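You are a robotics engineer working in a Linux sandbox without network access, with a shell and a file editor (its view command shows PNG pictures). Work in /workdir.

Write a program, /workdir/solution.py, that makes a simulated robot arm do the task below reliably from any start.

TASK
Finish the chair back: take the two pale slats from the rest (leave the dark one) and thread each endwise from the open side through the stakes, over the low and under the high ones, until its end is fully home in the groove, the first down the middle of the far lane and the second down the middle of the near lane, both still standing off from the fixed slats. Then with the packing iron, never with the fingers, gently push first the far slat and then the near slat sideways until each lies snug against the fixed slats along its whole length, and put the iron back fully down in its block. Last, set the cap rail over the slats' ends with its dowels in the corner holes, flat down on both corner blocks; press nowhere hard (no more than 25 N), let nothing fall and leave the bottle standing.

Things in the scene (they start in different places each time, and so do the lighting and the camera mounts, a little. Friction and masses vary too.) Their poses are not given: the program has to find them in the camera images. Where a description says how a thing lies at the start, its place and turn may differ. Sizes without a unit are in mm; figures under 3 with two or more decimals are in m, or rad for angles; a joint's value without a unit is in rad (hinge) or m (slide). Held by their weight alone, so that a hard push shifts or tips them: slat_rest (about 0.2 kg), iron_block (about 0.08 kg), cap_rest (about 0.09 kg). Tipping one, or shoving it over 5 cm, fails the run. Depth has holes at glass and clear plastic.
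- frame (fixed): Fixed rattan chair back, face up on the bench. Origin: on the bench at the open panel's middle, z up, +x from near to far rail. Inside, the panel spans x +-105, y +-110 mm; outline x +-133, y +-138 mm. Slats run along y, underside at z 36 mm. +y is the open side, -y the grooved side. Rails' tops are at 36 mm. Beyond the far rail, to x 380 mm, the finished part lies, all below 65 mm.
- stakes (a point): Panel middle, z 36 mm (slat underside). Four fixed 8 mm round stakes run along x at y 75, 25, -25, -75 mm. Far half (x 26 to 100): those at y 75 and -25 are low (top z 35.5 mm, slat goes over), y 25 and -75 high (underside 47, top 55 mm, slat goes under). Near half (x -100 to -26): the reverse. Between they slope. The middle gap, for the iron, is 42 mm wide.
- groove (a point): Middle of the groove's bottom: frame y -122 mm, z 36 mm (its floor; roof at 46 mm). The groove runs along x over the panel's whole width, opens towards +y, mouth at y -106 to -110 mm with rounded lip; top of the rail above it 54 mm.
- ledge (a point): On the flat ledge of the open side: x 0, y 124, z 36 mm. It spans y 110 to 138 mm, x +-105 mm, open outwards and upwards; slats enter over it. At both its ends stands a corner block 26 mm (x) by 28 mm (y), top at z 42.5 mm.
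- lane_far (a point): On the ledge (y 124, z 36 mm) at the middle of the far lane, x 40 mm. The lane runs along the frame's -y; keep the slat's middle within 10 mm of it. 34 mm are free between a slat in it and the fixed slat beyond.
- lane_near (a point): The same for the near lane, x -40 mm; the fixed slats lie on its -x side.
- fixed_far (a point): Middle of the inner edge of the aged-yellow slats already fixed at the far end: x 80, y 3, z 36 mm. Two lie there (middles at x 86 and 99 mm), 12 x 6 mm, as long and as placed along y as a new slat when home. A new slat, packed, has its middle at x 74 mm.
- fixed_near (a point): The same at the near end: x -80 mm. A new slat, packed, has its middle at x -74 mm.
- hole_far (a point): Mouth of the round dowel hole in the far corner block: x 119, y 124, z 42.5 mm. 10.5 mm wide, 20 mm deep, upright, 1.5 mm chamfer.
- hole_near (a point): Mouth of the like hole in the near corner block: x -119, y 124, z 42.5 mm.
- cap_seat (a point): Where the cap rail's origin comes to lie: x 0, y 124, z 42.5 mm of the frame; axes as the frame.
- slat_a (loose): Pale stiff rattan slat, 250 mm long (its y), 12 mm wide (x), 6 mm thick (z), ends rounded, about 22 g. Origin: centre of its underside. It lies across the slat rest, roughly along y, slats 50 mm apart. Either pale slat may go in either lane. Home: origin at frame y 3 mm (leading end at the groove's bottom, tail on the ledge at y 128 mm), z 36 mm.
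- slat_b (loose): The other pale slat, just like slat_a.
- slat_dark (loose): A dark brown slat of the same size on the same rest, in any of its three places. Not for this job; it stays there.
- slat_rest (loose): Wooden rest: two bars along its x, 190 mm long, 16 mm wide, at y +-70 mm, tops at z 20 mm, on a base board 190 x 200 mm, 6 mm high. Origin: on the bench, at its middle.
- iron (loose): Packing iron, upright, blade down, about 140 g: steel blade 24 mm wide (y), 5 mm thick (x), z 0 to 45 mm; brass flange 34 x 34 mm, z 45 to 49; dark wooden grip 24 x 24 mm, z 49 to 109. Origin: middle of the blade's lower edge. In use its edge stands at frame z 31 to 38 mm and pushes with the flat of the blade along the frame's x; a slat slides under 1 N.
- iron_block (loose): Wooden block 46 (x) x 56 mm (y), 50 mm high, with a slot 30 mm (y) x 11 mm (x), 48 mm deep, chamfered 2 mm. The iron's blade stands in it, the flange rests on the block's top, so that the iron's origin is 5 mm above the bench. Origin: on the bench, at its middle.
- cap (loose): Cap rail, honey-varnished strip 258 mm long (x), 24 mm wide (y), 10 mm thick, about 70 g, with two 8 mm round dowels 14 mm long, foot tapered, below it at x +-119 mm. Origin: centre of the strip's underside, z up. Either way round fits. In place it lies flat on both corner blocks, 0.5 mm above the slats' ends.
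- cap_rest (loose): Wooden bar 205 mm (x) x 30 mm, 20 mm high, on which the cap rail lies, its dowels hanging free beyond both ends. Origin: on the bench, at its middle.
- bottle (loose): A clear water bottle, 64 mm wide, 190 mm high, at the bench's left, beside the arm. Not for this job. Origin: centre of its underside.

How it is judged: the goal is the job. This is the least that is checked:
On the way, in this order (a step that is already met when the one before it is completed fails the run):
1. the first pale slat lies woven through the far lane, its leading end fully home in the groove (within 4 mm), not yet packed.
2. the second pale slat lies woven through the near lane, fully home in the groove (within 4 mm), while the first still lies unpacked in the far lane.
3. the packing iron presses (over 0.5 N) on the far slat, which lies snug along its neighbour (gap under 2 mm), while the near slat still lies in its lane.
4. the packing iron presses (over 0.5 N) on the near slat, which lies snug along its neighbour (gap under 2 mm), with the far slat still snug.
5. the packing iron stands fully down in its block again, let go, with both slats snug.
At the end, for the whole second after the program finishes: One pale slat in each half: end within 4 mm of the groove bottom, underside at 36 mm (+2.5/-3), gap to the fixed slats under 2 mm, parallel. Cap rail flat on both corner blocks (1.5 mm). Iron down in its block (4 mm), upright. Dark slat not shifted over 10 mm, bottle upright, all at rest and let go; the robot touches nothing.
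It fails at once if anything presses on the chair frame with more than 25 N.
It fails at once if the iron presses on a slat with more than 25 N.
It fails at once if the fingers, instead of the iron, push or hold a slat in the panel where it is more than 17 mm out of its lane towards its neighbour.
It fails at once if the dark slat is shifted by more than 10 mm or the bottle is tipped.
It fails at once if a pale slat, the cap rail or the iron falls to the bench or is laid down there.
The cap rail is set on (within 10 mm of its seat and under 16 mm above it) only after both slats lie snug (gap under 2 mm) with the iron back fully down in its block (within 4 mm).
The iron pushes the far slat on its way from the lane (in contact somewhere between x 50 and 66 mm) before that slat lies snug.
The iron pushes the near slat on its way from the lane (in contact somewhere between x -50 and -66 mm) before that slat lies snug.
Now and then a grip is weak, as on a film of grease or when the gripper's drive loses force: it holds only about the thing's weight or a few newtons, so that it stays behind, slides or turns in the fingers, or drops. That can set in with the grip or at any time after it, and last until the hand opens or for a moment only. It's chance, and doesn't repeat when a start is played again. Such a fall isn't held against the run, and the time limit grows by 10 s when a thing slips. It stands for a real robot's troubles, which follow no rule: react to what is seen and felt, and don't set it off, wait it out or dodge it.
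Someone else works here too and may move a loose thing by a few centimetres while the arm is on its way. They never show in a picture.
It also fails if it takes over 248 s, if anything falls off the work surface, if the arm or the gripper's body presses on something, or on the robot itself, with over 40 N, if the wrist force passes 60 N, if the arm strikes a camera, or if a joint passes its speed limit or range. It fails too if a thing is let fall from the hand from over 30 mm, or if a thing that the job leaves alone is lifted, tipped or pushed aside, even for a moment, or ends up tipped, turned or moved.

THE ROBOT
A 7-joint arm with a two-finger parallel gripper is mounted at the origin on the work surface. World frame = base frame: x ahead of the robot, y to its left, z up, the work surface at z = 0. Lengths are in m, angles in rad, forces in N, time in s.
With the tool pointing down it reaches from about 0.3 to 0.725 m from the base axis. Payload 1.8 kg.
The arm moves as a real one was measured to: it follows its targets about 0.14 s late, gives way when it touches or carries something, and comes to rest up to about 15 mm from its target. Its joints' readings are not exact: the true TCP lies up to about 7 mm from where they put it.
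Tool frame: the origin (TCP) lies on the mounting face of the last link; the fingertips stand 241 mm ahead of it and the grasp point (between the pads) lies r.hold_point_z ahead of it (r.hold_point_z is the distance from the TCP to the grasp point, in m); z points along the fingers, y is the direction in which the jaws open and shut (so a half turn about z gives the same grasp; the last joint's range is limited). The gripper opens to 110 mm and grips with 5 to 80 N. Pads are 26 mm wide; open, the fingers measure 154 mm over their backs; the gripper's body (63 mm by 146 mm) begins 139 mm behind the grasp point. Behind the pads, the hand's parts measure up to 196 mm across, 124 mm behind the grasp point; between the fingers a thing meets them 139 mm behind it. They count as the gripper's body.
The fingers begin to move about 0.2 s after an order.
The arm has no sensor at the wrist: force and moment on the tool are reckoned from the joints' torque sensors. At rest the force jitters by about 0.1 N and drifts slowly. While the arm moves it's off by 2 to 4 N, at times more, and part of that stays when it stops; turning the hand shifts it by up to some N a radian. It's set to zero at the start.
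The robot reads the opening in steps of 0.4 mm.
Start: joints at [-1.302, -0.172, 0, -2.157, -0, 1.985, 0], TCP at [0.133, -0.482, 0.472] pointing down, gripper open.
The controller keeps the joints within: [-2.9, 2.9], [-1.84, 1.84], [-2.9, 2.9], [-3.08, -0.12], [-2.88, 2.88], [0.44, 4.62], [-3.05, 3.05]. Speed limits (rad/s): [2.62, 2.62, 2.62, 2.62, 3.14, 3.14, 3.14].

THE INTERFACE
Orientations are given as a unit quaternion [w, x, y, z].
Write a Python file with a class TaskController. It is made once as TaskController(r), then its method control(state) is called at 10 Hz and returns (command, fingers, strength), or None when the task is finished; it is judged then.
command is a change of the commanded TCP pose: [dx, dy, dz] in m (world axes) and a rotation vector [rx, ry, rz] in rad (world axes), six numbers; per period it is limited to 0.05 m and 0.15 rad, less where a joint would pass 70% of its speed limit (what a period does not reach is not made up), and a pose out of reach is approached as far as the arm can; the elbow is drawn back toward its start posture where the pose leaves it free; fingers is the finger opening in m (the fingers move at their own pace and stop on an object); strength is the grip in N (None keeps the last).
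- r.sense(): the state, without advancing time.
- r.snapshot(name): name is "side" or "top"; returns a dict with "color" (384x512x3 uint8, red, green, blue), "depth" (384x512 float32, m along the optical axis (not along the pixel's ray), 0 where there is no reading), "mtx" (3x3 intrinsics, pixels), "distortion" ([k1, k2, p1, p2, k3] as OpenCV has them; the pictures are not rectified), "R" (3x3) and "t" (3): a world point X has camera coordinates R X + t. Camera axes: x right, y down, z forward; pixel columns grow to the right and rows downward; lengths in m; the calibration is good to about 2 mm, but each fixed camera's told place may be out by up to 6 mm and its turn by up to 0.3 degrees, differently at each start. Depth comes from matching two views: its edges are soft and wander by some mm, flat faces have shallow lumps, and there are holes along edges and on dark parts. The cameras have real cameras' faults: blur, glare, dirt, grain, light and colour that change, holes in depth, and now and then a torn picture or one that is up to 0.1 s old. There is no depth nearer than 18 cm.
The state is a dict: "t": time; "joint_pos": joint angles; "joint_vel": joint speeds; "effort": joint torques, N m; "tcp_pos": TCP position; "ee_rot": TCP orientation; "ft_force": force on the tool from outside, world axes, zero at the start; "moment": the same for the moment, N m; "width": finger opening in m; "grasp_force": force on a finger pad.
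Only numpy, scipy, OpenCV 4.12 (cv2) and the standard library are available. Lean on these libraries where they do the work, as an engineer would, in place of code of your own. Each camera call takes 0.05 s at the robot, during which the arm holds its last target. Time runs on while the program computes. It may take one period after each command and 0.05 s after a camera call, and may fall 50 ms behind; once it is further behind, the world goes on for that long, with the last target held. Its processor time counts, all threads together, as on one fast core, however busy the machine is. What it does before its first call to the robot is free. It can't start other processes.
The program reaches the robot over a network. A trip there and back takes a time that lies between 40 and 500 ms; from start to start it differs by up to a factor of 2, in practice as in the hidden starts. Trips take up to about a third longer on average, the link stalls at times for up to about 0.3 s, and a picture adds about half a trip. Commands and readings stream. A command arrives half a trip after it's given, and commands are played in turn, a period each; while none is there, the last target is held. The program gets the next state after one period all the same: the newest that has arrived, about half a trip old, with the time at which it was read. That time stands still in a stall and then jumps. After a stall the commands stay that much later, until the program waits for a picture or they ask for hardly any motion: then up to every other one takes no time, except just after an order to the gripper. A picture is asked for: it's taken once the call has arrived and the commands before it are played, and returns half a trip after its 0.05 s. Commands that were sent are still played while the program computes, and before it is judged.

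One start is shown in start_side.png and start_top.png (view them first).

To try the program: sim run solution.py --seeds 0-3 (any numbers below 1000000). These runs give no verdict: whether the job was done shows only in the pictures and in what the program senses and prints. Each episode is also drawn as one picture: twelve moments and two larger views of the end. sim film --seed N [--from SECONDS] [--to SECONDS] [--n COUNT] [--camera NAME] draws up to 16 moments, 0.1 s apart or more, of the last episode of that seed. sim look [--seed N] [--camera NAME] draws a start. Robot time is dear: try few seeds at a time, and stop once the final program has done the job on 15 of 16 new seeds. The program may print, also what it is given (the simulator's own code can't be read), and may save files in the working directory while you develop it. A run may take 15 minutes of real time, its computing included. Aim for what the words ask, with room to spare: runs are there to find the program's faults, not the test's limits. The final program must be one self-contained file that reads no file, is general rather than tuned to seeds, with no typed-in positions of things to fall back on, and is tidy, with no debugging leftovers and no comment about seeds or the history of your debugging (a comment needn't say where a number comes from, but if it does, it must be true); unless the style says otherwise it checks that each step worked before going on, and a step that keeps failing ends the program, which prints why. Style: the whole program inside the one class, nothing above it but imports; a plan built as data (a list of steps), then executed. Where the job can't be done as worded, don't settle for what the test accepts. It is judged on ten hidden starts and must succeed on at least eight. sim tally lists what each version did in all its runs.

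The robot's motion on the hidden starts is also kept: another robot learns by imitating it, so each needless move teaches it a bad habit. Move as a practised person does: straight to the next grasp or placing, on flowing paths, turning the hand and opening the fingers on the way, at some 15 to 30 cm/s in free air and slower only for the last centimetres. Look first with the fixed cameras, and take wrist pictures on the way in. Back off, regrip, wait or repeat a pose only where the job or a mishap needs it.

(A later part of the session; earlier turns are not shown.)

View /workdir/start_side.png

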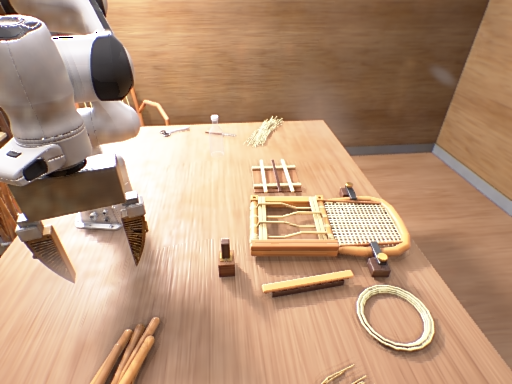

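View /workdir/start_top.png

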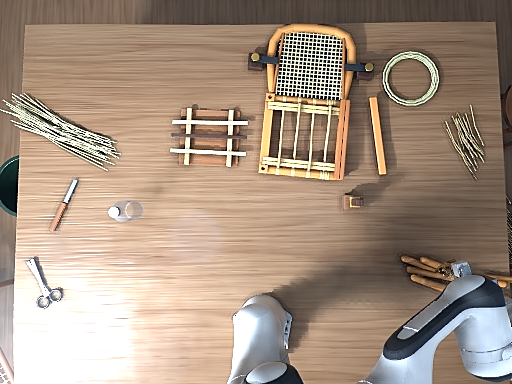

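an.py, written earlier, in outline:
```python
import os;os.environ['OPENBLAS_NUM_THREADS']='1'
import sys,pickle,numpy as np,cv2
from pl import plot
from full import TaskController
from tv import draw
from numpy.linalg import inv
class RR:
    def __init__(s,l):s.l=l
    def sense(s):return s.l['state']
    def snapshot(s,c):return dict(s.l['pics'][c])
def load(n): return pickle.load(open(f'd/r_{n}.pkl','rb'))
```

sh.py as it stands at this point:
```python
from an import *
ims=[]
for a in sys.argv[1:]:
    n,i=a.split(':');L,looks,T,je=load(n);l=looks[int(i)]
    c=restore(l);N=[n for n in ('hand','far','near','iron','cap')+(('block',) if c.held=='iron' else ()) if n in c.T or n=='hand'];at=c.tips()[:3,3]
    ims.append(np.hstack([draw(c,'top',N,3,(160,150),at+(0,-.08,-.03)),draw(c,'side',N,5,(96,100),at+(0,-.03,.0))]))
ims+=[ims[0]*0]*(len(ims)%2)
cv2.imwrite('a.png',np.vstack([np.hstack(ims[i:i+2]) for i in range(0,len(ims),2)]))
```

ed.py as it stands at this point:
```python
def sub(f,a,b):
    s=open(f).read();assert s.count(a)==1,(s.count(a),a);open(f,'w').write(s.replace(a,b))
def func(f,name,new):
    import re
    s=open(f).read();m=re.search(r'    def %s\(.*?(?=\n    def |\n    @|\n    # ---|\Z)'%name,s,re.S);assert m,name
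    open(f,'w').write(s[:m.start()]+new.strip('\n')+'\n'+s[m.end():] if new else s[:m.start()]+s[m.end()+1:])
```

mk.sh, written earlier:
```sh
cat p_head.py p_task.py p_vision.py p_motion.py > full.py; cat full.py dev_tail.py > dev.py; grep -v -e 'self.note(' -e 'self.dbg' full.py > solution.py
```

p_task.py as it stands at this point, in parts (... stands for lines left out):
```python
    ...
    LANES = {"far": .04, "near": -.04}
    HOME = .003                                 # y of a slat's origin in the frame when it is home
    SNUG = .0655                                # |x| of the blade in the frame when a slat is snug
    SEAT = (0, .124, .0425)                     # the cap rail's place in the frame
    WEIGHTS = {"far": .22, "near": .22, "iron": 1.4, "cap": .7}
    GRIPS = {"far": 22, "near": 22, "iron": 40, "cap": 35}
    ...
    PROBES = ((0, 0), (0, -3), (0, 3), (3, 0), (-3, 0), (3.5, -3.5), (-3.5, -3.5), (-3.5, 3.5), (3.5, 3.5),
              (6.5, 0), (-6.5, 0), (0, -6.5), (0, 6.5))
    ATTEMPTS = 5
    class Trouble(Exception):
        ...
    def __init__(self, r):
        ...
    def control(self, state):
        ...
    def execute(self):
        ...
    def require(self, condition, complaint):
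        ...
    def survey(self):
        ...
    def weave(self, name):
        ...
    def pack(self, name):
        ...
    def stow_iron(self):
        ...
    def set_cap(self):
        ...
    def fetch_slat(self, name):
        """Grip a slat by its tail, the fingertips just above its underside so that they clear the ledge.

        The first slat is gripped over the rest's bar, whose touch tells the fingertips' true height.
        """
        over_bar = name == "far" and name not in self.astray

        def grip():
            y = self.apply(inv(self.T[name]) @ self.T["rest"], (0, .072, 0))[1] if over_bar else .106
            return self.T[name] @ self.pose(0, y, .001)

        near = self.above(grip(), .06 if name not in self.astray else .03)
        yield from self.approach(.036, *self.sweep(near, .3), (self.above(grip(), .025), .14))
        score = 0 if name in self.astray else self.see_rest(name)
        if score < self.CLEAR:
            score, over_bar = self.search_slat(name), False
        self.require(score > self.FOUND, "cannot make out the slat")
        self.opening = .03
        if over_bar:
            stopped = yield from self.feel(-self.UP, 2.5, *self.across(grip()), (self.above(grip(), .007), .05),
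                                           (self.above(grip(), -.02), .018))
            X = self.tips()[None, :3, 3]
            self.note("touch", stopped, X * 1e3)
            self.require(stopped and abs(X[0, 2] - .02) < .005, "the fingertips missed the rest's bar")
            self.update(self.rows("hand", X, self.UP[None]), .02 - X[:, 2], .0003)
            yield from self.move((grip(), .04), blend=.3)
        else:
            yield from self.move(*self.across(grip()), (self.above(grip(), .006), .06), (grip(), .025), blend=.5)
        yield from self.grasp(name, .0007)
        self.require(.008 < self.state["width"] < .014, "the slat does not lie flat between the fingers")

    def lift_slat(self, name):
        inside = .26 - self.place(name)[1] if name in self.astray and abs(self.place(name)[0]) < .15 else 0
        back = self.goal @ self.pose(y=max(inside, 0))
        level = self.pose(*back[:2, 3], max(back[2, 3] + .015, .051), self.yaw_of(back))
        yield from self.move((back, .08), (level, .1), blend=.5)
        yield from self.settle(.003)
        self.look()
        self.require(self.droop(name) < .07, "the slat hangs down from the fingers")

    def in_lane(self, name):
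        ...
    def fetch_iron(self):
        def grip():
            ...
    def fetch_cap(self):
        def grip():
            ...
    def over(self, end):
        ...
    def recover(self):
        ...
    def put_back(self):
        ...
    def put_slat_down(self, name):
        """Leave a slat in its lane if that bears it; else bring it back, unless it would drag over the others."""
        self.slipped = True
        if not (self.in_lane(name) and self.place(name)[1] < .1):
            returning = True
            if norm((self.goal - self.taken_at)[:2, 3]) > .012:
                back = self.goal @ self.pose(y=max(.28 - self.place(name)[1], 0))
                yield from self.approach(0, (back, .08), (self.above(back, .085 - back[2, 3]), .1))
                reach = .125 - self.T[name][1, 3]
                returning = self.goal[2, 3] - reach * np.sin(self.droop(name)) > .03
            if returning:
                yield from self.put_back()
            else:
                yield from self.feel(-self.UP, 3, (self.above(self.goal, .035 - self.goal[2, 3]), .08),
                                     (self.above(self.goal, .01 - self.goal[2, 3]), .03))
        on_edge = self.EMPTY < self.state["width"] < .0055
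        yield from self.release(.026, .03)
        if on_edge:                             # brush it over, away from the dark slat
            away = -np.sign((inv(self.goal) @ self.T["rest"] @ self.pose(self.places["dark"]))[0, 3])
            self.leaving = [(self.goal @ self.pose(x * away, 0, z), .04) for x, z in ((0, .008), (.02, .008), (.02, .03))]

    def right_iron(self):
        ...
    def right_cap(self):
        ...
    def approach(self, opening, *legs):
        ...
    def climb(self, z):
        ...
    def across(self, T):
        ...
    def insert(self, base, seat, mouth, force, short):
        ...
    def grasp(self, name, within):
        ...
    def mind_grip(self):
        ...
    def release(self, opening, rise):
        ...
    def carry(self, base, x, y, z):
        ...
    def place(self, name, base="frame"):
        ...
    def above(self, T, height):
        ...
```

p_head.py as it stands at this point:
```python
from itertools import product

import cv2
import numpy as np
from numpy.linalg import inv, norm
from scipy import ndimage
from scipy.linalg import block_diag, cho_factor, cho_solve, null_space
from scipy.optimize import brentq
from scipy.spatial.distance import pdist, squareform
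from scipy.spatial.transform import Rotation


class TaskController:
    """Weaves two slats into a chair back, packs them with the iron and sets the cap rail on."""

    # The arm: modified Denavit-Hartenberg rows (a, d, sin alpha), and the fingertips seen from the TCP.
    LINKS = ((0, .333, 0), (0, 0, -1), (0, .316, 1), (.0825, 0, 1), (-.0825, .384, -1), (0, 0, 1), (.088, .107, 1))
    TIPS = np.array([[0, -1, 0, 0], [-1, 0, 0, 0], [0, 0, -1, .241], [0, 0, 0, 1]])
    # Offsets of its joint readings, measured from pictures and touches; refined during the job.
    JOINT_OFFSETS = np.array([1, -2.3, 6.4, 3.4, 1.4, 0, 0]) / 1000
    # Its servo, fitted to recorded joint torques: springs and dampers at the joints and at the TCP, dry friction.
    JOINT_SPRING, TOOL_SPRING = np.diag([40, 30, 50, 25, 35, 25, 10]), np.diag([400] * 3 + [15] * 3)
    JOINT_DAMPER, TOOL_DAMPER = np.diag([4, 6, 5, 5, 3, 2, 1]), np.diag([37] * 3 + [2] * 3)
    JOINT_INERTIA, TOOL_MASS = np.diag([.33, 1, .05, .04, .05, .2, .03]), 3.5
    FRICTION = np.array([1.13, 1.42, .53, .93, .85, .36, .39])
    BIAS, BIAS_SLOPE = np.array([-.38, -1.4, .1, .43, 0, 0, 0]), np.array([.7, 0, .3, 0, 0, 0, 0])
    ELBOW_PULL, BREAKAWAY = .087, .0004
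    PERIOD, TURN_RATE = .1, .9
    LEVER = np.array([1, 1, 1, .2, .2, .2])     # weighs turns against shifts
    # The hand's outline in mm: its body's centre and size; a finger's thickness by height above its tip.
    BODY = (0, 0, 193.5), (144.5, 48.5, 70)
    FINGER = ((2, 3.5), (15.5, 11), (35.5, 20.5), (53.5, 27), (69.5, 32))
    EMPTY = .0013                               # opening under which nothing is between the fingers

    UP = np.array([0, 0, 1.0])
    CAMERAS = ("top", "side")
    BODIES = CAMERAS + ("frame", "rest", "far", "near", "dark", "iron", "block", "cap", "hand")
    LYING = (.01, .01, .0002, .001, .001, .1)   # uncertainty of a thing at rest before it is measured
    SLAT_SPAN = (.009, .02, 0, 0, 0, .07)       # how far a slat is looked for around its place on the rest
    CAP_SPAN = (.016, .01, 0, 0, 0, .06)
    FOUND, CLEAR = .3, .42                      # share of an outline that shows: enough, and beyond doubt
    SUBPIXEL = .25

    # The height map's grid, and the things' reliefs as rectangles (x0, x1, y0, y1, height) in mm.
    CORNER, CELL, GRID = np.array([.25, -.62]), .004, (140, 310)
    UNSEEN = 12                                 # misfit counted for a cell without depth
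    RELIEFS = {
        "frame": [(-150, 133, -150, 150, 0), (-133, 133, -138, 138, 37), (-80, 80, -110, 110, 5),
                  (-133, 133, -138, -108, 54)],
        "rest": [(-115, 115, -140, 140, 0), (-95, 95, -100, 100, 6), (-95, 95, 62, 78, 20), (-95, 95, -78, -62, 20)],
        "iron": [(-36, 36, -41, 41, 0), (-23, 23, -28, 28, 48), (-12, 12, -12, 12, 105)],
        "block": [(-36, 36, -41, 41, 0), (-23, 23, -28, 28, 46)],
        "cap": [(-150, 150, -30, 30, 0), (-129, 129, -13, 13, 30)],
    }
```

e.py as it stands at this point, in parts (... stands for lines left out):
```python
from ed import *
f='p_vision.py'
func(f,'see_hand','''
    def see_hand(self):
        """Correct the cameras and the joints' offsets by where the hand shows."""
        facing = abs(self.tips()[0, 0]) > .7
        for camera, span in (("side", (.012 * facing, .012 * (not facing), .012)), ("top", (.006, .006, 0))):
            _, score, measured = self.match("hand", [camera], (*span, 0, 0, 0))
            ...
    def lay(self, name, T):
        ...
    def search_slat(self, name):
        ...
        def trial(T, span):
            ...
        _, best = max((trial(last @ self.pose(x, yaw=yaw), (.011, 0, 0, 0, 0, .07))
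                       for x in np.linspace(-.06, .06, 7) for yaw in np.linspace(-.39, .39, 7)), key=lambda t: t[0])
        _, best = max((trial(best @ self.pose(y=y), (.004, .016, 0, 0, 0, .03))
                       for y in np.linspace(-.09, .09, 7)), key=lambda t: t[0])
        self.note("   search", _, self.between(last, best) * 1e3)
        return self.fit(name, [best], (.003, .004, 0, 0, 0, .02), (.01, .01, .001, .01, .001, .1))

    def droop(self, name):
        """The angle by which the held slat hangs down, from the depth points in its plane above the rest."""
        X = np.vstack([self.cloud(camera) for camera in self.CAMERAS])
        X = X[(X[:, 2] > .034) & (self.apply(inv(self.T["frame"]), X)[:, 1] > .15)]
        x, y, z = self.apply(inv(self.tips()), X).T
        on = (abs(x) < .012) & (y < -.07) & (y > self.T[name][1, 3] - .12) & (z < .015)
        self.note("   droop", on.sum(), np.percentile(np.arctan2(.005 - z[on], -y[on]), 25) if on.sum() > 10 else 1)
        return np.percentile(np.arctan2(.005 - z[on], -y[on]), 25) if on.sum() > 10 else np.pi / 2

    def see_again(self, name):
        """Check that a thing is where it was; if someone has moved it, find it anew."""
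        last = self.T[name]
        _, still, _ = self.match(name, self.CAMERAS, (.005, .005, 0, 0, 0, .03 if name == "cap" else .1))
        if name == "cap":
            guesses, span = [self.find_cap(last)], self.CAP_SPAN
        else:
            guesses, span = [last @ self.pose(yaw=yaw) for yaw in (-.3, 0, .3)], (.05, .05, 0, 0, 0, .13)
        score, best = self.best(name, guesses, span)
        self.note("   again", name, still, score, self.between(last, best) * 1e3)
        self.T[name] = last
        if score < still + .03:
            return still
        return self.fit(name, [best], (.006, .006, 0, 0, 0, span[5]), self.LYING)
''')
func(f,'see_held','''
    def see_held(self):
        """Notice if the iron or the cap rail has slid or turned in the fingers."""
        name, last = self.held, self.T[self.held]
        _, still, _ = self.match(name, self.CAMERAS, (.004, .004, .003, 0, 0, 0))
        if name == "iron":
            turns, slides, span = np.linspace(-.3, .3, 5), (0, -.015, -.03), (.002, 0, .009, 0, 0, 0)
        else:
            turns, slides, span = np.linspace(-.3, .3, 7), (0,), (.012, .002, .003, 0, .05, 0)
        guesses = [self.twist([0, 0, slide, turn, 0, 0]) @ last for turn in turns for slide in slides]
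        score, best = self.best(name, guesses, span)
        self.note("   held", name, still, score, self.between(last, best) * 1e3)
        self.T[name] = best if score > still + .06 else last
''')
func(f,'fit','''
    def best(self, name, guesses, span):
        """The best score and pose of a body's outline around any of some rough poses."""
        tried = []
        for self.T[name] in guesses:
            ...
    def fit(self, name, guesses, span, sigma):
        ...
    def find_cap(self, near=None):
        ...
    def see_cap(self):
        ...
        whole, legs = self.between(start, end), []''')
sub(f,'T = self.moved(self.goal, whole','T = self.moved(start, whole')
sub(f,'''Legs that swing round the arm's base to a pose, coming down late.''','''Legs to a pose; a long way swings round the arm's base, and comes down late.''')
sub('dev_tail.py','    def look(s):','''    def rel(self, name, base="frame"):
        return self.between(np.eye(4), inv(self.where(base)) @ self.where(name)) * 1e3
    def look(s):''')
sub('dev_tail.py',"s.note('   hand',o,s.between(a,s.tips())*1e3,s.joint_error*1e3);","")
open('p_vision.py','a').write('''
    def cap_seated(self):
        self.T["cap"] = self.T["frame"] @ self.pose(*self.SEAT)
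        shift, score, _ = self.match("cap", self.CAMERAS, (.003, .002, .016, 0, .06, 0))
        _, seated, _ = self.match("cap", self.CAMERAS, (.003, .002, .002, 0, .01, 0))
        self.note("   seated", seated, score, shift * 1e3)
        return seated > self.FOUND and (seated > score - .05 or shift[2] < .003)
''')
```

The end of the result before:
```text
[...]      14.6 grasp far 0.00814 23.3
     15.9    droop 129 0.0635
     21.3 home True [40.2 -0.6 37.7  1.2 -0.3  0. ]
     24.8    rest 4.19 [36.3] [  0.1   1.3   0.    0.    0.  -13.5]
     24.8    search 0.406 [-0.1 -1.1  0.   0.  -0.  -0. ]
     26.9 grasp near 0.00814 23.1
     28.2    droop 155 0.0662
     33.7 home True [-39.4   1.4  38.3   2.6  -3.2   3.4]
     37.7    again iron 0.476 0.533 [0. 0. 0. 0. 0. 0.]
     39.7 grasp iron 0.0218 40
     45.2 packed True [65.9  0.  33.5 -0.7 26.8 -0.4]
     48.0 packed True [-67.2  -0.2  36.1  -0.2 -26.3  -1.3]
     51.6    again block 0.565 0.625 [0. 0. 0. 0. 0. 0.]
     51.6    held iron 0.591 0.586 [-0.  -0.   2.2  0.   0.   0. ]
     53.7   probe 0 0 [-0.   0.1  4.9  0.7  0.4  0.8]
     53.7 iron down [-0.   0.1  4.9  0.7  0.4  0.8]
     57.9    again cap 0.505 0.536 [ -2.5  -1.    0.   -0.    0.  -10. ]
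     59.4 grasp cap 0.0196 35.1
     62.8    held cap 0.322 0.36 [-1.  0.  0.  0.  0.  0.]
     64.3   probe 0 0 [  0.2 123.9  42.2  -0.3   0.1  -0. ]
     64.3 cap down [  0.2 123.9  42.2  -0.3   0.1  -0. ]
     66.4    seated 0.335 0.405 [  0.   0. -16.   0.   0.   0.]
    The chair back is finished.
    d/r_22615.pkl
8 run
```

```bash
cd /workdir; python3 -c "
from an import *
for n,a,b in ((8079,10.5,22),(45896,8.8,15),(22615,9.3,16),(22615,59,61)):
  o=None
  for l in load(n)[0]:
    s=l['st'];k=(round(s['width']*1e3,1),round(s['grasp_force']))
    if a<s['t']<b and k!=o: print('%.1f %.1f %.1f z%.1f'%(s['t'],s['width']*1e3,s['grasp_force'],l['tips'][2,3]*1e3),end=' | ');o=k
  print()
"; python3 an.py 17060; python3 sh.py 8079:3 8079:4 8079:-1 45896:-1 22615:-1 17060:-1; ls -t pics | head -8
```

View /workdir/a.png

View /workdir/p.png

```text
10.5 9.6 22.0 z51.8 | 11.1 7.8 22.2 z52.2 | 11.2 7.4 22.0 z51.6 | 16.0 21.1 0.0 z23.3 | 16.1 25.5 0.0 z23.3 | 16.2 25.9 0.0 z23.3 | 16.5 34.0 0.0 z27.3 | 16.6 35.9 0.0 z33.1 | 18.5 31.1 0.0 z41.4 | 18.6 30.0 0.0 z37.0 | 20.5 11.1 2.5 z21.0 | 20.6 7.8 22.4 z21.0 | 
8.9 30.0 0.0 z20.8 | 9.0 9.6 19.3 z20.8 | 9.1 9.6 22.0 z20.8 | 9.2 8.5 16.4 z21.0 | 9.3 11.5 1.6 z23.1 | 9.4 11.5 1.5 z28.1 | 10.0 11.1 1.5 z24.4 | 10.1 11.5 1.5 z21.0 | 10.2 11.8 1.5 z20.2 | 10.3 11.5 1.4 z20.5 | 10.8 23.3 0.2 z20.5 | 10.9 25.5 0.2 z20.5 | 11.0 25.9 0.1 z20.6 | 11.2 34.4 0.0 z25.9 | 11.3 35.9 0.0 z32.0 | 13.1 30.7 0.0 z40.9 | 13.2 30.0 0.0 z36.1 | 14.2 9.2 13.8 z20.4 | 14.3 7.8 22.0 z20.4 | 
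9.4 30.0 0.0 z20.8 | 9.5 9.6 21.8 z20.7 | 9.8 8.9 12.1 z23.2 | 9.9 11.5 1.5 z28.3 | 10.0 7.4 22.0 z35.9 | 10.4 7.8 22.0 z25.9 | 11.3 22.6 0.0 z21.5 | 11.4 25.5 0.0 z21.5 | 11.5 25.9 0.0 z21.5 | 11.8 34.4 0.0 z26.2 | 11.9 35.9 0.0 z32.1 | 13.5 30.7 0.0 z41.7 | 13.6 30.0 0.0 z36.2 | 14.6 8.1 23.3 z20.6 | 14.7 7.8 22.2 z20.6 | 
59.0 38.1 0.0 z22.0 | 59.4 19.6 35.1 z21.9 | 59.5 19.2 35.0 z21.9 | 
film_39_11.png
film_39_10.png
film_39_9.png
film_39_8.png
film_39_7.png
film_39_6.png
film_39_5.png
film_39_4.png
```

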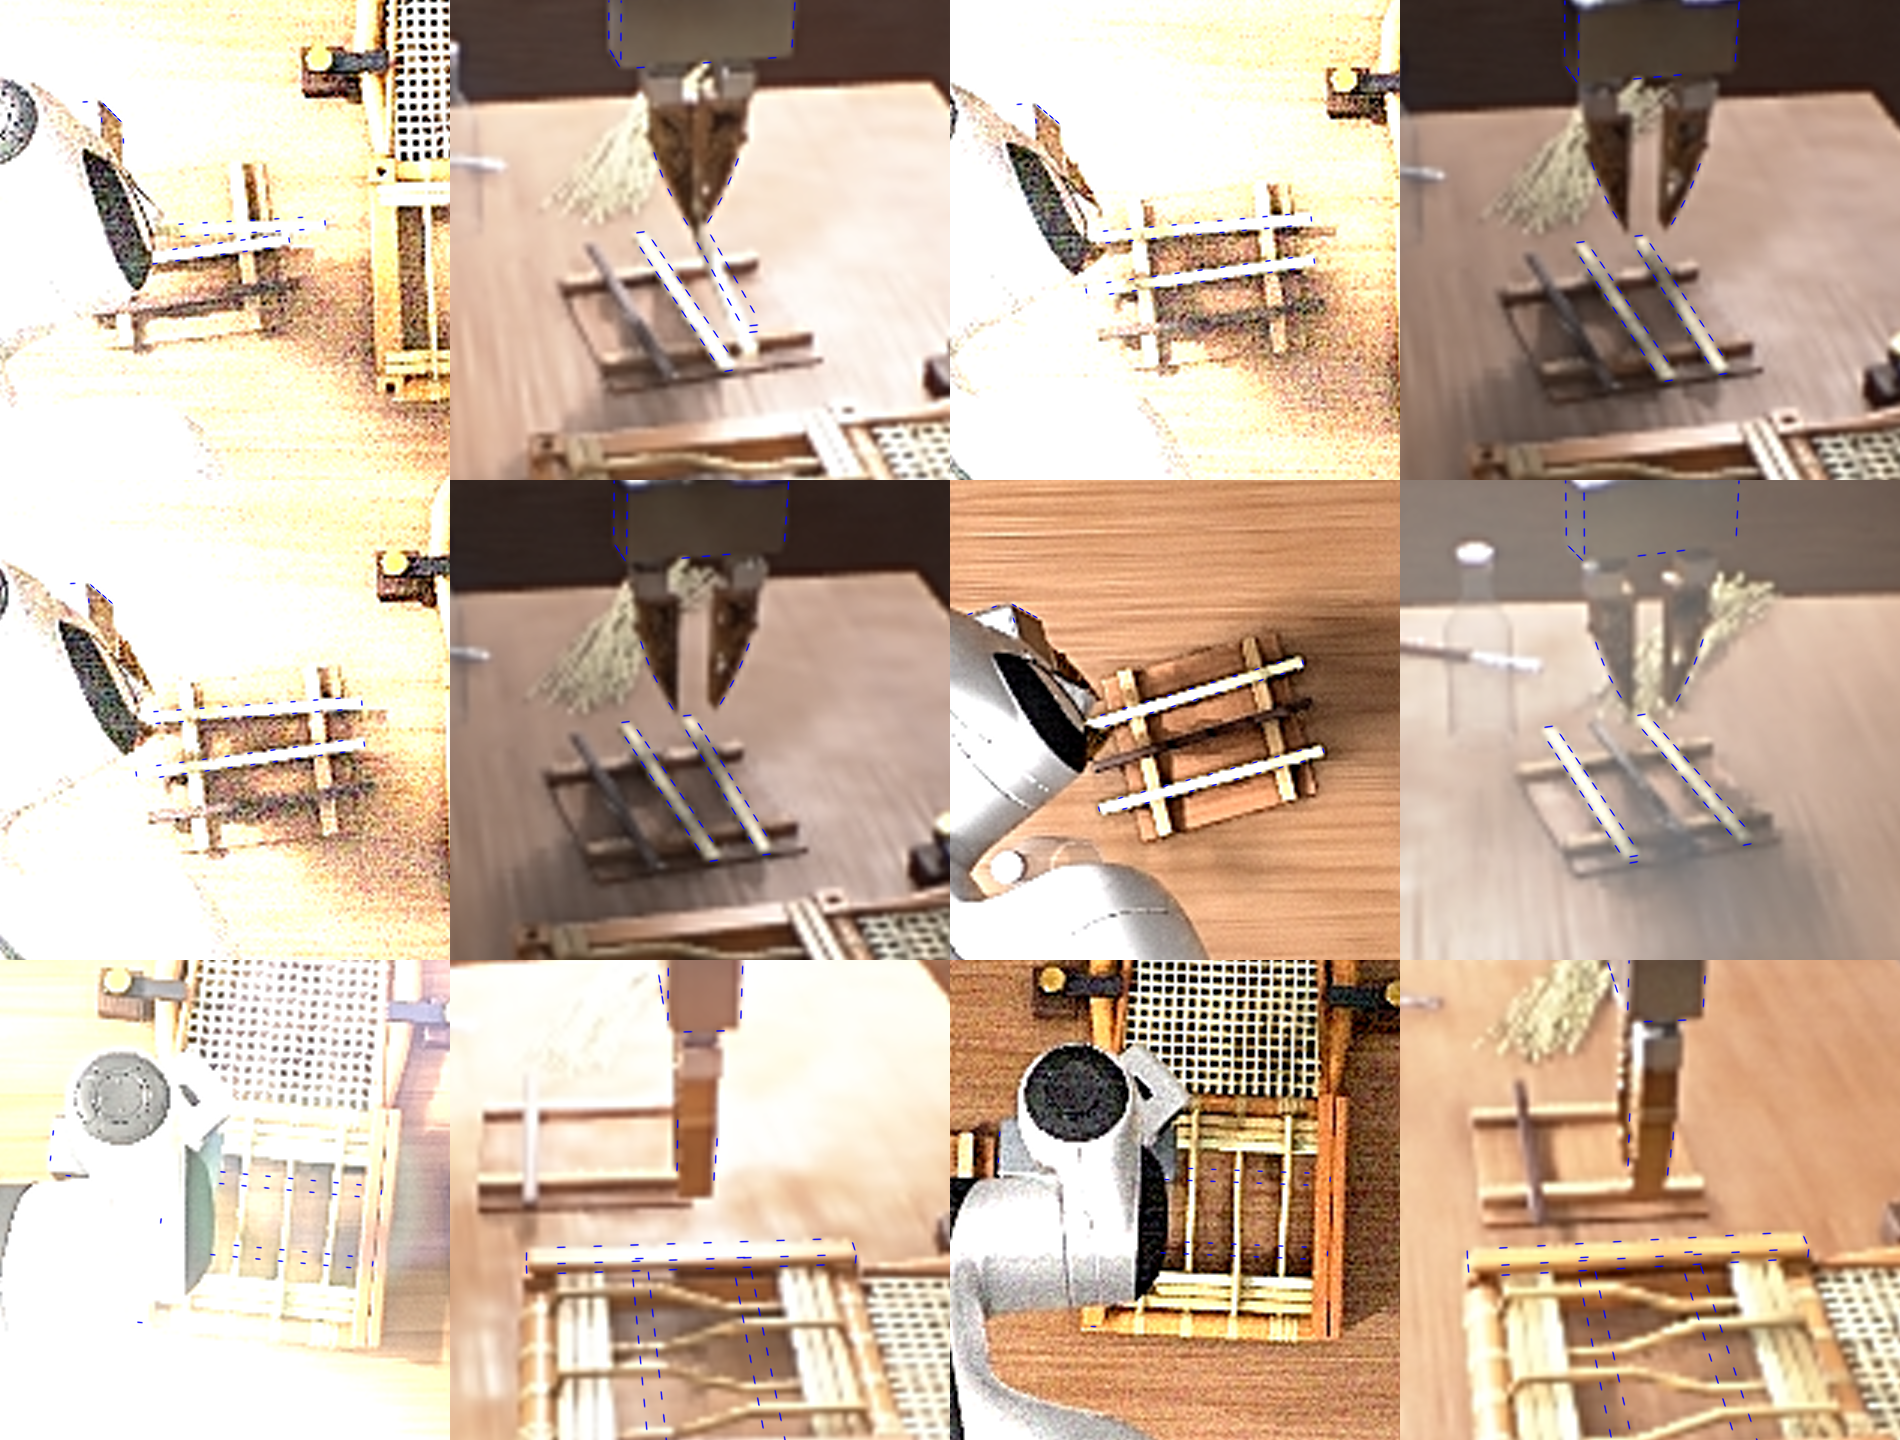

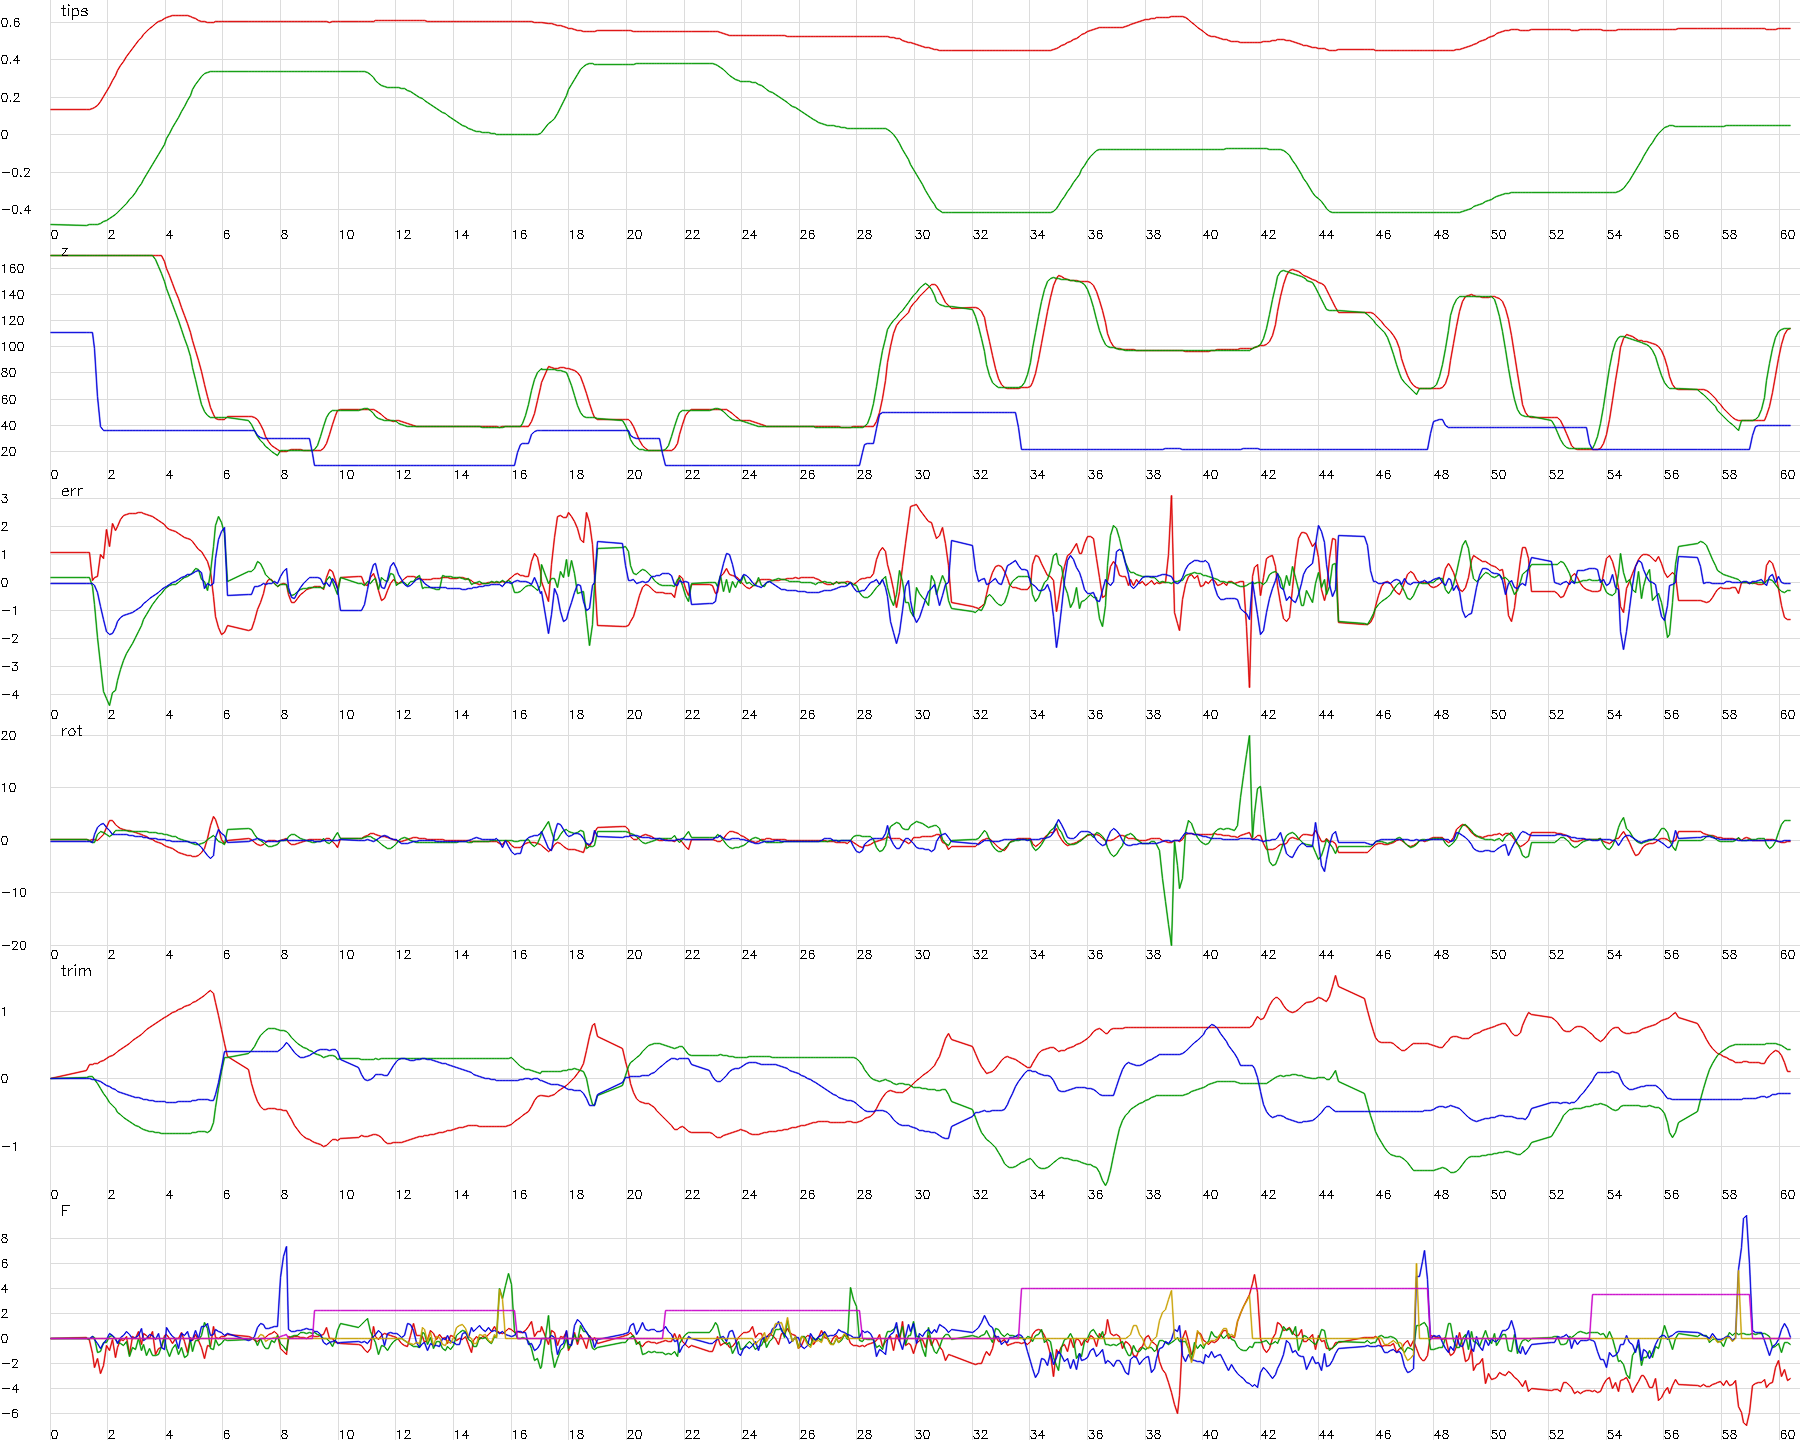

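```bash
cd /workdir; cat > e.py <<'E'
from ed import *
f='p_task.py'
sub(f,'.008 < self.state["width"] < .014','self.ON_EDGE < self.state["width"] < .014')
sub(f,'self.state["width"] < .0055','self.state["width"] < self.ON_EDGE')
sub('p_head.py','    EMPTY = .0013                               # opening under which nothing is between the fingers','    EMPTY, ON_EDGE = .0013, .0055               # openings under which they hold nothing, or a slat on its edge')
sub(f,'self.droop(name) < .07','self.droop(name) < .06')
f='p_vision.py'
func(f,'droop','''
    def droop(self, name):
        """The angle by which the held slat hangs down, from the depth points in its plane above the rest."""
        X = np.vstack([self.cloud(camera) for camera in self.CAMERAS])
        X = X[(X[:, 2] > .03) & (self.apply(inv(self.T["frame"]), X)[:, 1] > .15)]
        X[:, 2] *= 1.13                         # so thin a thing shows that much too low
        x, y, z = self.apply(inv(self.tips()), X).T
        on = (abs(x) < .012) & (y < -.07) & (y > self.T[name][1, 3] - .12) & (z < .025)
        self.note("   droop", on.sum(), np.percentile(np.arctan2(.005 - z[on], -y[on]), 25) if on.sum() > 20 else 1)
        return np.percentile(np.arctan2(.005 - z[on], -y[on]), 25) if on.sum() > 20 else np.pi / 2
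''')
func(f,'see_again','''
    def see_again(self, name):
        """Check that a thing is where it was; if someone has moved it, find it anew."""
        last = self.T[name]
        if name == "cap":
            guesses, span = [self.find_cap(last)], self.CAP_SPAN
        else:
            guesses, span = [last @ self.pose(yaw=yaw) for yaw in (-.26, 0, .26)], (.05, .05, 0, 0, 0, .13)
        close = (.004, .004, 0, 0, 0, span[5] / 2)
        _, found = self.best(name, guesses, span)
        (score, found), (still, _) = self.best(name, [found], close), self.best(name, [last], close)
        self.note("   again", name, still, score, self.between(last, found) * 1e3)
        self.T[name] = last
        if score < still + .02 or (abs(self.between(last, found)) < np.add(close, .001)).all():
            return still
        return self.fit(name, [found], close, self.LYING)
''')
func(f,'see_held','''
    def see_held(self):
        """Notice if the iron or the cap rail has slid or turned in the fingers."""
        name, last, close = self.held, self.T[self.held], (.003, .003, .003, 0, 0, 0)
        if name == "iron":
            turns, slides, span = np.linspace(-.3, .3, 5), (0, -.015, -.03), (.002, 0, .009, 0, 0, 0)
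        else:
            turns, slides, span = np.linspace(-.3, .3, 7), (0,), (.012, .002, .003, 0, .05, 0)
        _, found = self.best(name, [self.twist([0, 0, z, turn, 0, 0]) @ last for turn in turns for z in slides], span)
        (score, _), (still, _) = self.best(name, [found], close), self.best(name, [last], close)
        self.note("   held", name, still, score, self.between(last, found) * 1e3)
        self.T[name] = found if score > still + (.04 if self.slipped else .1) else last
''')
func(f,'cap_seated','''
    def cap_seated(self):
        """Whether the cap rail shows flat in its seat, rather than up on one dowel or both."""
        seat, close = self.T["frame"] @ self.pose(*self.SEAT), (.003, .002, .002, 0, .01, 0)
        perched = [seat @ self.twist([0, 0, z, 0, tilt, 0]) for z, tilt in ((.014, 0), (.007, .058), (.007, -.058))]
        (up, T), (down, _) = self.best("cap", perched, close), self.best("cap", [seat], close)
        self.note("   seated", down, up)
        self.T["cap"] = T
        return down > up - .06
''')
E
python3 e.py; sh mk.sh; cat > slip_tail.py <<'E'
Dev=TaskController
CASES=eval(open('cases.txt').read())
class TaskController(Dev):
    t0=None;done=False
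    def control(s,st):
        o=Dev.control(s,st)
        if o is None: return o
        name,delay,dur,w=CASES[int(abs(s.r.pics[0][1]['t'][0])*1e6)]
        if s.t0 is None and s.held==name: s.t0=st['t']
        if s.t0 and not s.done and st['t']>s.t0+delay:
            if st['t']>s.t0+delay+dur or o[1]>0: s.done=True
            else: return o[0],w,5
        return o
E
cat > cases.txt <<'E'
{2678:('far',1.6,99,.0117),13408:('far',1.9,.4,.016),28616:('near',1.7,99,.0118),10683:('far',3.3,.4,.016),11776:('near',4.6,99,.0117),25532:('near',2.3,.4,.016)}
E
cat dev.py slip_tail.py > slip.py; sim run slip.py --seeds 0-3 | grep -v -e drawn;sim run slip.py --seeds 12-13 | grep -v -e drawn
```

```text
seed 0: ran (69.98 s, 1.81 s of it while the program computed)
  peaks (forces smoothed over 0.04 s; joint_speed as a share of its limit): {'wrist_N': 7.6, 'joint_speed': 0.27}
  printed:
      0.3    rest 3.22 [68.6 67.6] None
      5.9    rest 6.13 [70.] [ 0.1 -0.1  0.   0.   0.  -2.6]
      7.2 touch True [[567.6 254.3  20.2]]
      8.2 grasp far 0.00962 22
      9.5    droop 173 -0.00305
    10.0 s, weave the far slat: the grip gave
     11.9    droop 76 0.403
     15.4    search 0.74 [ 0.   0.   0.   0.   0.  -8.3]
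     17.9 grasp far 0.00962 22
     19.2    droop 184 -0.00148
     24.5 home True [40.2  2.9 38.   1.3 -0.6  2.7]
     27.9    rest 4.53 [68.6] [0.4 0.2 0.  0.  0.  1.6]
     29.6 grasp near 0.00962 22.1
     31.0    droop 226 0.00411
     36.4 home True [-39.8   2.5  38.    1.7  -0.7   4.2]
     40.2    again iron 0.568 0.568 [  0.    0.    0.   -0.   -0.  -16.2]
     42.0 grasp iron 0.0222 42.1
     47.3 packed True [66.9 -0.1 33.8 -0.  26.1  0.2]
     50.0 packed True [-65.6   0.2  35.3  -1.  -25.1   0.6]
     53.4    again block 0.604 0.584 [ 0.2  0.6 -0.   0.   0.  21.7]
     53.4    held iron 0.541 0.483 [   0.   -10.9   -8.2 -150.     0.    -0. ]
     55.6   probe 0 0 [-0.   0.1  4.9  0.2  0.4 -0. ]
     55.6 iron down [-0.   0.1  4.9  0.2  0.4 -0. ]
     60.0    again cap 0.521 0.517 [-0.1 -0.8  0.  -0.  -0.  -7.5]
     61.6 grasp cap 0.0215 35
     65.0    held cap 0.547 0.563 [1. 0. 0. 0. 0. 0.]
     66.5   probe 0 0 [ -0.1 123.7  41.9  -0.4   0.6  -0.4]
     66.5 cap down [ -0.1 123.7  41.9  -0.4   0.6  -0.4]
     68.6    seated 0.529 0.387
    The chair back is finished.
    d/r_2678.pkl
seed 1: ran (69.06 s, 1.83 s of it while the program computed)
  peaks (forces smoothed over 0.04 s; joint_speed as a share of its limit): {'wrist_N': 9.89, 'joint_speed': 0.34}
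  printed:
      0.3    rest 2.94 [65.2 64.4] None
      6.4    rest 6.89 [66.2] [-0.   0.1  0.   0.   0.  -0.8]
      7.6 touch True [[627.  389.2  20.9]]
      8.5 grasp far 0.00962 22
      9.7    droop 146 0.00408
    10.5 s, weave the far slat: the grip gave
    11.3 s, weave the far slat: it slipped out of the fingers
     14.0    search 0.716 [-19.3 -44.4  -5.2 119.8  -5.1 -35.2]
     16.6 grasp far 0.00925 22
     17.8    droop 210 0.00588
     23.0 home True [39.8  1.8 37.3  4.9  2.1  3.5]
     26.7    rest 4.15 [66.1] [ 3.9 -0.7  0.   0.   0.   0.3]
     28.4 grasp near 0.00962 22
     29.6    droop 267 0.0016
     35.0 home True [-40.1   3.2  37.8   0.3  -0.2   0.1]
     38.9    again iron 0.509 0.499 [ 0.7 -0.1  0.  -0.   0.  59.6]
     40.7 grasp iron 0.0222 40
     46.1 packed True [65.6  0.3 33.6  2.2 19.3 -1.3]
     48.6 packed True [-66.6  -0.4  35.   -2.6 -17.9  -0.9]
     52.4    again block 0.514 0.504 [ 0.5 -1.8  0.   0.   0.   0. ]
     52.4    held iron 0.461 0.456 [  -0.   -10.9   -8.3 -150.    -0.     0. ]
     54.5   probe 0 0 [ 0.1 -0.1  4.9 -0.1  0.1 -0. ]
     54.5 iron down [ 0.1 -0.1  4.9 -0.1  0.1 -0. ]
     59.1    again cap 0.448 0.472 [-0.4 -3.8  0.2 -0.  -0.1 20. ]
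     60.6 grasp cap 0.0215 35
     64.1    held cap 0.479 0.477 [ 1.   0.  -1.5  0.   0.   0. ]
     65.7   probe 0 0 [  0.1 123.8  41.9  -0.6   0.2  -0.1]
     65.7 cap down [  0.1 123.8  41.9  -0.6   0.2  -0.1]
     67.6    seated 0.437 0.381
    The chair back is finished.
    d/r_13408.pkl
seed 2: ran (79.33 s, 2.23 s of it while the program computed)
  peaks (forces smoothed over 0.04 s; joint_speed as a share of its limit): {'wrist_N': 8.35, 'joint_speed': 0.29}; upsets: ['bottle was moved 19 mm at 5.3 s']
  printed:
      0.5    rest 3.29 [63.1 65.4] None
      6.7    rest 5.63 [67.9] [-0.3 -0.1  0.   0.   0.  -2.5]
      8.0 touch True [[471.3 393.5  20.7]]
      9.1 grasp far 0.00962 22
     10.5    droop 157 0.0141
     16.1 home True [40.1 10.2 38.2  0.8 -0.7  2.5]
    16.1 s, weave the far slat: the slat is not known to have reached the groove's bottom
     18.2    search 0.755 [-0.5 -6.   0.   0.   0.   0. ]
     20.5 grasp far 0.0074 22
     21.7 home True [40.6 -8.7 37.2  6.3 -1.6  1.6]
     25.5    rest 3.9 [67.] [-4.  -0.3  0.   0.   0.   2.8]
     27.4 grasp near 0.00777 22
     28.8    droop 206 0.0234
    29.3 s, weave the near slat: the grip gave
     31.7    droop 105 0.335
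     36.0    search 0.769 [0. 0. 0. 0. 0. 0.]
     38.0 grasp near 0.00777 22
     39.5    droop 222 0.0187
     45.2 home True [-39.5   1.7  38.3   1.8  -2.2   3. ]
     48.8    again iron 0.46 0.46 [0. 0. 0. 0. 0. 0.]
     50.7 grasp iron 0.0218 40
     55.4 packed True [66.2  0.1 33.5  0.2 21.2 -0.5]
     58.3 packed True [-66.6  -0.2  37.   -0.8 -31.2  -0.8]
     61.3    again block 0.599 0.608 [ 0.6 -2.4  0.   0.   0.   0. ]
     61.3    held iron 0.603 0.609 [-0.   0.   2.2  0.   0.   0. ]
     63.5   probe 0 0 [-0.3 -0.1  4.9 -0.   1.3 -0. ]
     63.5 iron down [-0.3 -0.1  4.9 -0.   1.3 -0. ]
     67.8    again cap 0.564 0.554 [-1.4  0.9 -0.1 -0.  -0.1  0. ]
     69.5 grasp cap 0.02 35
     74.1    held cap 0.405 0.411 [  0.   1.   0. -25.   0.  -0.]
     75.6   probe 0 0 [  0.3 124.   41.4  -0.2  -0.   -0.5]
     75.6 cap down [  0.3 124.   41.4  -0.2  -0.   -0.5]
     77.9    seated 0.425 0.349
    The chair back is finished.
    d/r_28616.pkl
seed 3: ran (75.82 s, 2.21 s of it while the program computed)
  peaks (forces smoothed over 0.04 s; joint_speed as a share of its limit): {'wrist_N': 6.94, 'joint_speed': 0.25}; upsets: ['bottle was moved 25 mm at 7.0 s']
  printed:
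      0.3    rest 2.98 [66.1 69.2] None
      6.2    rest 6.84 [63.2] [ 0.6 -0.2  0.   0.   0.  -2.6]
      7.6 touch True [[635.5 296.4  20.4]]
      8.6 grasp far 0.00962 22
      9.8    droop 191 0.0158
    12.8 s, weave the far slat: it slipped out of the fingers
     14.9    search 0.733 [   0.1   37.9   -1.2 -119.4   -2.6    4.7]
     18.3 grasp far 0.00962 22
     21.1    droop 179 -0.000843
     26.9 home True [ 39.5 -14.6  37.5   2.1   1.6   3.6]
    26.9 s, weave the far slat: the slat is not known to have reached the groove's bottom
     28.7    search 0.768 [-0.4 17.   0.   0.   0.   0. ]
     30.8 grasp far 0.00962 22
     31.6 home True [40.1  1.2 36.5  7.4  0.7  1.2]
     35.0    rest 4.78 [67.4] [-0.3  6.4  0.   0.   0.  41. ]
     36.7 grasp near 0.00962 22.2
     37.9    droop 224 0.00938
     43.2 home True [-39.8   2.6  37.7   2.    0.1   3.1]
     46.8    again iron 0.479 0.479 [0. 0. 0. 0. 0. 0.]
     48.6 grasp iron 0.0222 42.4
     53.8 packed True [66.5  0.2 33.8  1.1 25.8 -0.2]
     56.5 packed True [-67.5  -0.3  35.2  -2.6 -22.6   0. ]
     59.6    again block 0.584 0.584 [0. 0. 0. 0. 0. 0.]
     59.6    held iron 0.485 0.516 [   1.    -9.2    2.4 -150.    -0.     0. ]
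     61.7   probe 0 0 [0.1 0.3 5.4 0.5 0.5 0.2]
     61.7 iron down [0.1 0.3 5.4 0.5 0.5 0.2]
     66.0    again cap 0.575 0.572 [ 0.2 -0.   0.  -0.   0.  -0. ]
     67.6 grasp cap 0.0196 35
     70.8    held cap 0.441 0.464 [0. 4. 0. 0. 0. 0.]
     72.3   probe 0 0 [  0.1 123.6  42.   -0.5   0.1  -0.4]
     72.3 cap down [  0.1 123.6  42.   -0.5   0.1  -0.4]
     74.4    seated 0.398 0.314
    The chair back is finished.
    d/r_10683.pkl
4 run
seed 12: ran (72.45 s, 2.07 s of it while the program computed)
  peaks (forces smoothed over 0.04 s; joint_speed as a share of its limit): {'wrist_N': 9.18, 'joint_speed': 0.25}
  printed:
      0.3    rest 3.11 [71.5 68.9] None
      6.3    rest 6.39 [72.8] [2.9 0.7 0.  0.  0.  1. ]
      7.6 touch True [[498.7 397.   19.6]]
      8.5 grasp far 0.00962 22
      9.7    droop 181 0.00413
     15.3 home True [40.3  2.5 38.3  2.1 -3.4  3.4]
     18.6    rest 3.56 [69.2] [-0.   0.1  0.   0.   0.  -1.3]
     20.3 grasp near 0.00962 22.1
     21.5    droop 234 0.00386
     28.0 home False [-39.8 -15.3  37.3   2.9  -1.    1.5]
    28.0 s, weave the near slat: the slat is not known to have reached the groove's bottom
     29.7    search 0.757 [ 1.3 19.   0.   0.   0.   0. ]
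     31.8 grasp near 0.00962 22
    33.2 s, weave the near slat: it slipped out of the fingers
     35.2    search 0.696 [  3.3  18.8   0.    0.    0.  -15. ]
     37.1 grasp near 0.00777 22
     38.1 home True [-38.2   1.8  37.8   9.5  -7.    2.6]
     42.1    again iron 0.507 0.507 [0. 0. 0. 0. 0. 0.]
     43.9 grasp iron 0.0218 40
     49.4 packed True [66.  -0.  33.7 -2.2 28.6  0.5]
     52.1 packed True [-67.3  -0.   35.6   0.7 -23.8   0.4]
     55.9    again block 0.612 0.612 [0. 0. 0. 0. 0. 0.]
     55.9    held iron 0.447 0.537 [   1.   -18.3    4.5 -300.    -0.    -0. ]
     58.0   probe 0 0 [ 0.1 -0.   4.8 -0.1  0.3  0. ]
     58.0 iron down [ 0.1 -0.   4.8 -0.1  0.3  0. ]
     62.5    again cap 0.495 0.483 [ 0.3 -0.2  0.  -0.  -0.1  0. ]
     64.0 grasp cap 0.0189 35.1
     67.5    held cap 0.432 0.432 [0. 0. 0. 0. 0. 0.]
     69.1   probe 0 0 [  0.2 123.9  42.1  -0.8   0.1   0. ]
     69.1 cap down [  0.2 123.9  42.1  -0.8   0.1   0. ]
     71.0    seated 0.499 0.4
    The chair back is finished.
    d/r_11776.pkl
seed 13: ran (71.88 s, 1.85 s of it while the program computed)
  peaks (forces smoothed over 0.04 s; joint_speed as a share of its limit): {'wrist_N': 11.05, 'joint_speed': 0.3}; upsets: ['bottle was moved 32 mm at 5.0 s']
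  printed:
      0.5    rest 3.09 [68.9 69.1] None
      6.0    rest 7.16 [70.] [ 0.4 -0.2  0.   0.   0.   5.3]
      7.3 touch True [[537.4 283.2  20.5]]
      8.4 grasp far 0.00962 22.1
      9.9    droop 177 0.00691
     15.4 home True [40.   0.7 37.7  1.1  0.2  2.3]
     18.9    rest 4.74 [69.7] [ 0.   0.1  0.   0.   0.  -2.9]
     20.6 grasp near 0.00962 22
     22.0    droop 252 0.00215
    23.3 s, weave the near slat: the grip gave
    24.0 s, weave the near slat: it slipped out of the fingers
     26.9    search 0.726 [  1.9  -8.1   8.2 -66.5   3.1   8.7]
     28.9 grasp near 0.00962 22.2
     30.4    droop 198 -0.0014
     35.6 home True [-39.5   3.3  38.2   1.9  -1.2   4.8]
     39.3    again iron 0.505 0.518 [ 0.   0.   0.   0.   0.  43.3]
     41.4 grasp iron 0.0222 40
     46.8 packed True [65.8  0.4 33.6  0.8 36.2 -0.5]
     49.7 packed True [-66.4  -0.2  36.2  -2.  -27.7  -1.2]
     53.0    again block 0.597 0.616 [ 0.   0.   0.   0.   0.  43.3]
     53.0    held iron 0.503 0.515 [  1.    9.    3.7 150.   -0.    0. ]
     55.2   probe 0 0 [-0.1 -0.3  4.9 -0.4  0.6 -0.5]
     55.2 iron down [-0.1 -0.3  4.9 -0.4  0.6 -0.5]
     59.5    again cap 0.504 0.465 [  0.5  -1.    0.2  -0.   -0.  -12.5]
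     61.4 grasp cap 0.0215 35
     66.3    held cap 0.476 0.473 [ 1. -1. -0.  0.  0.  0.]
     68.2   probe 0 0 [  0.5 123.6  41.   -0.8  -0.7  -0.9]
     68.2 cap down [  0.5 123.6  41.   -0.8  -0.7  -0.9]
     70.4    seated 0.49 0.366
    The chair back is finished.
    d/r_25532.pkl
2 run
```

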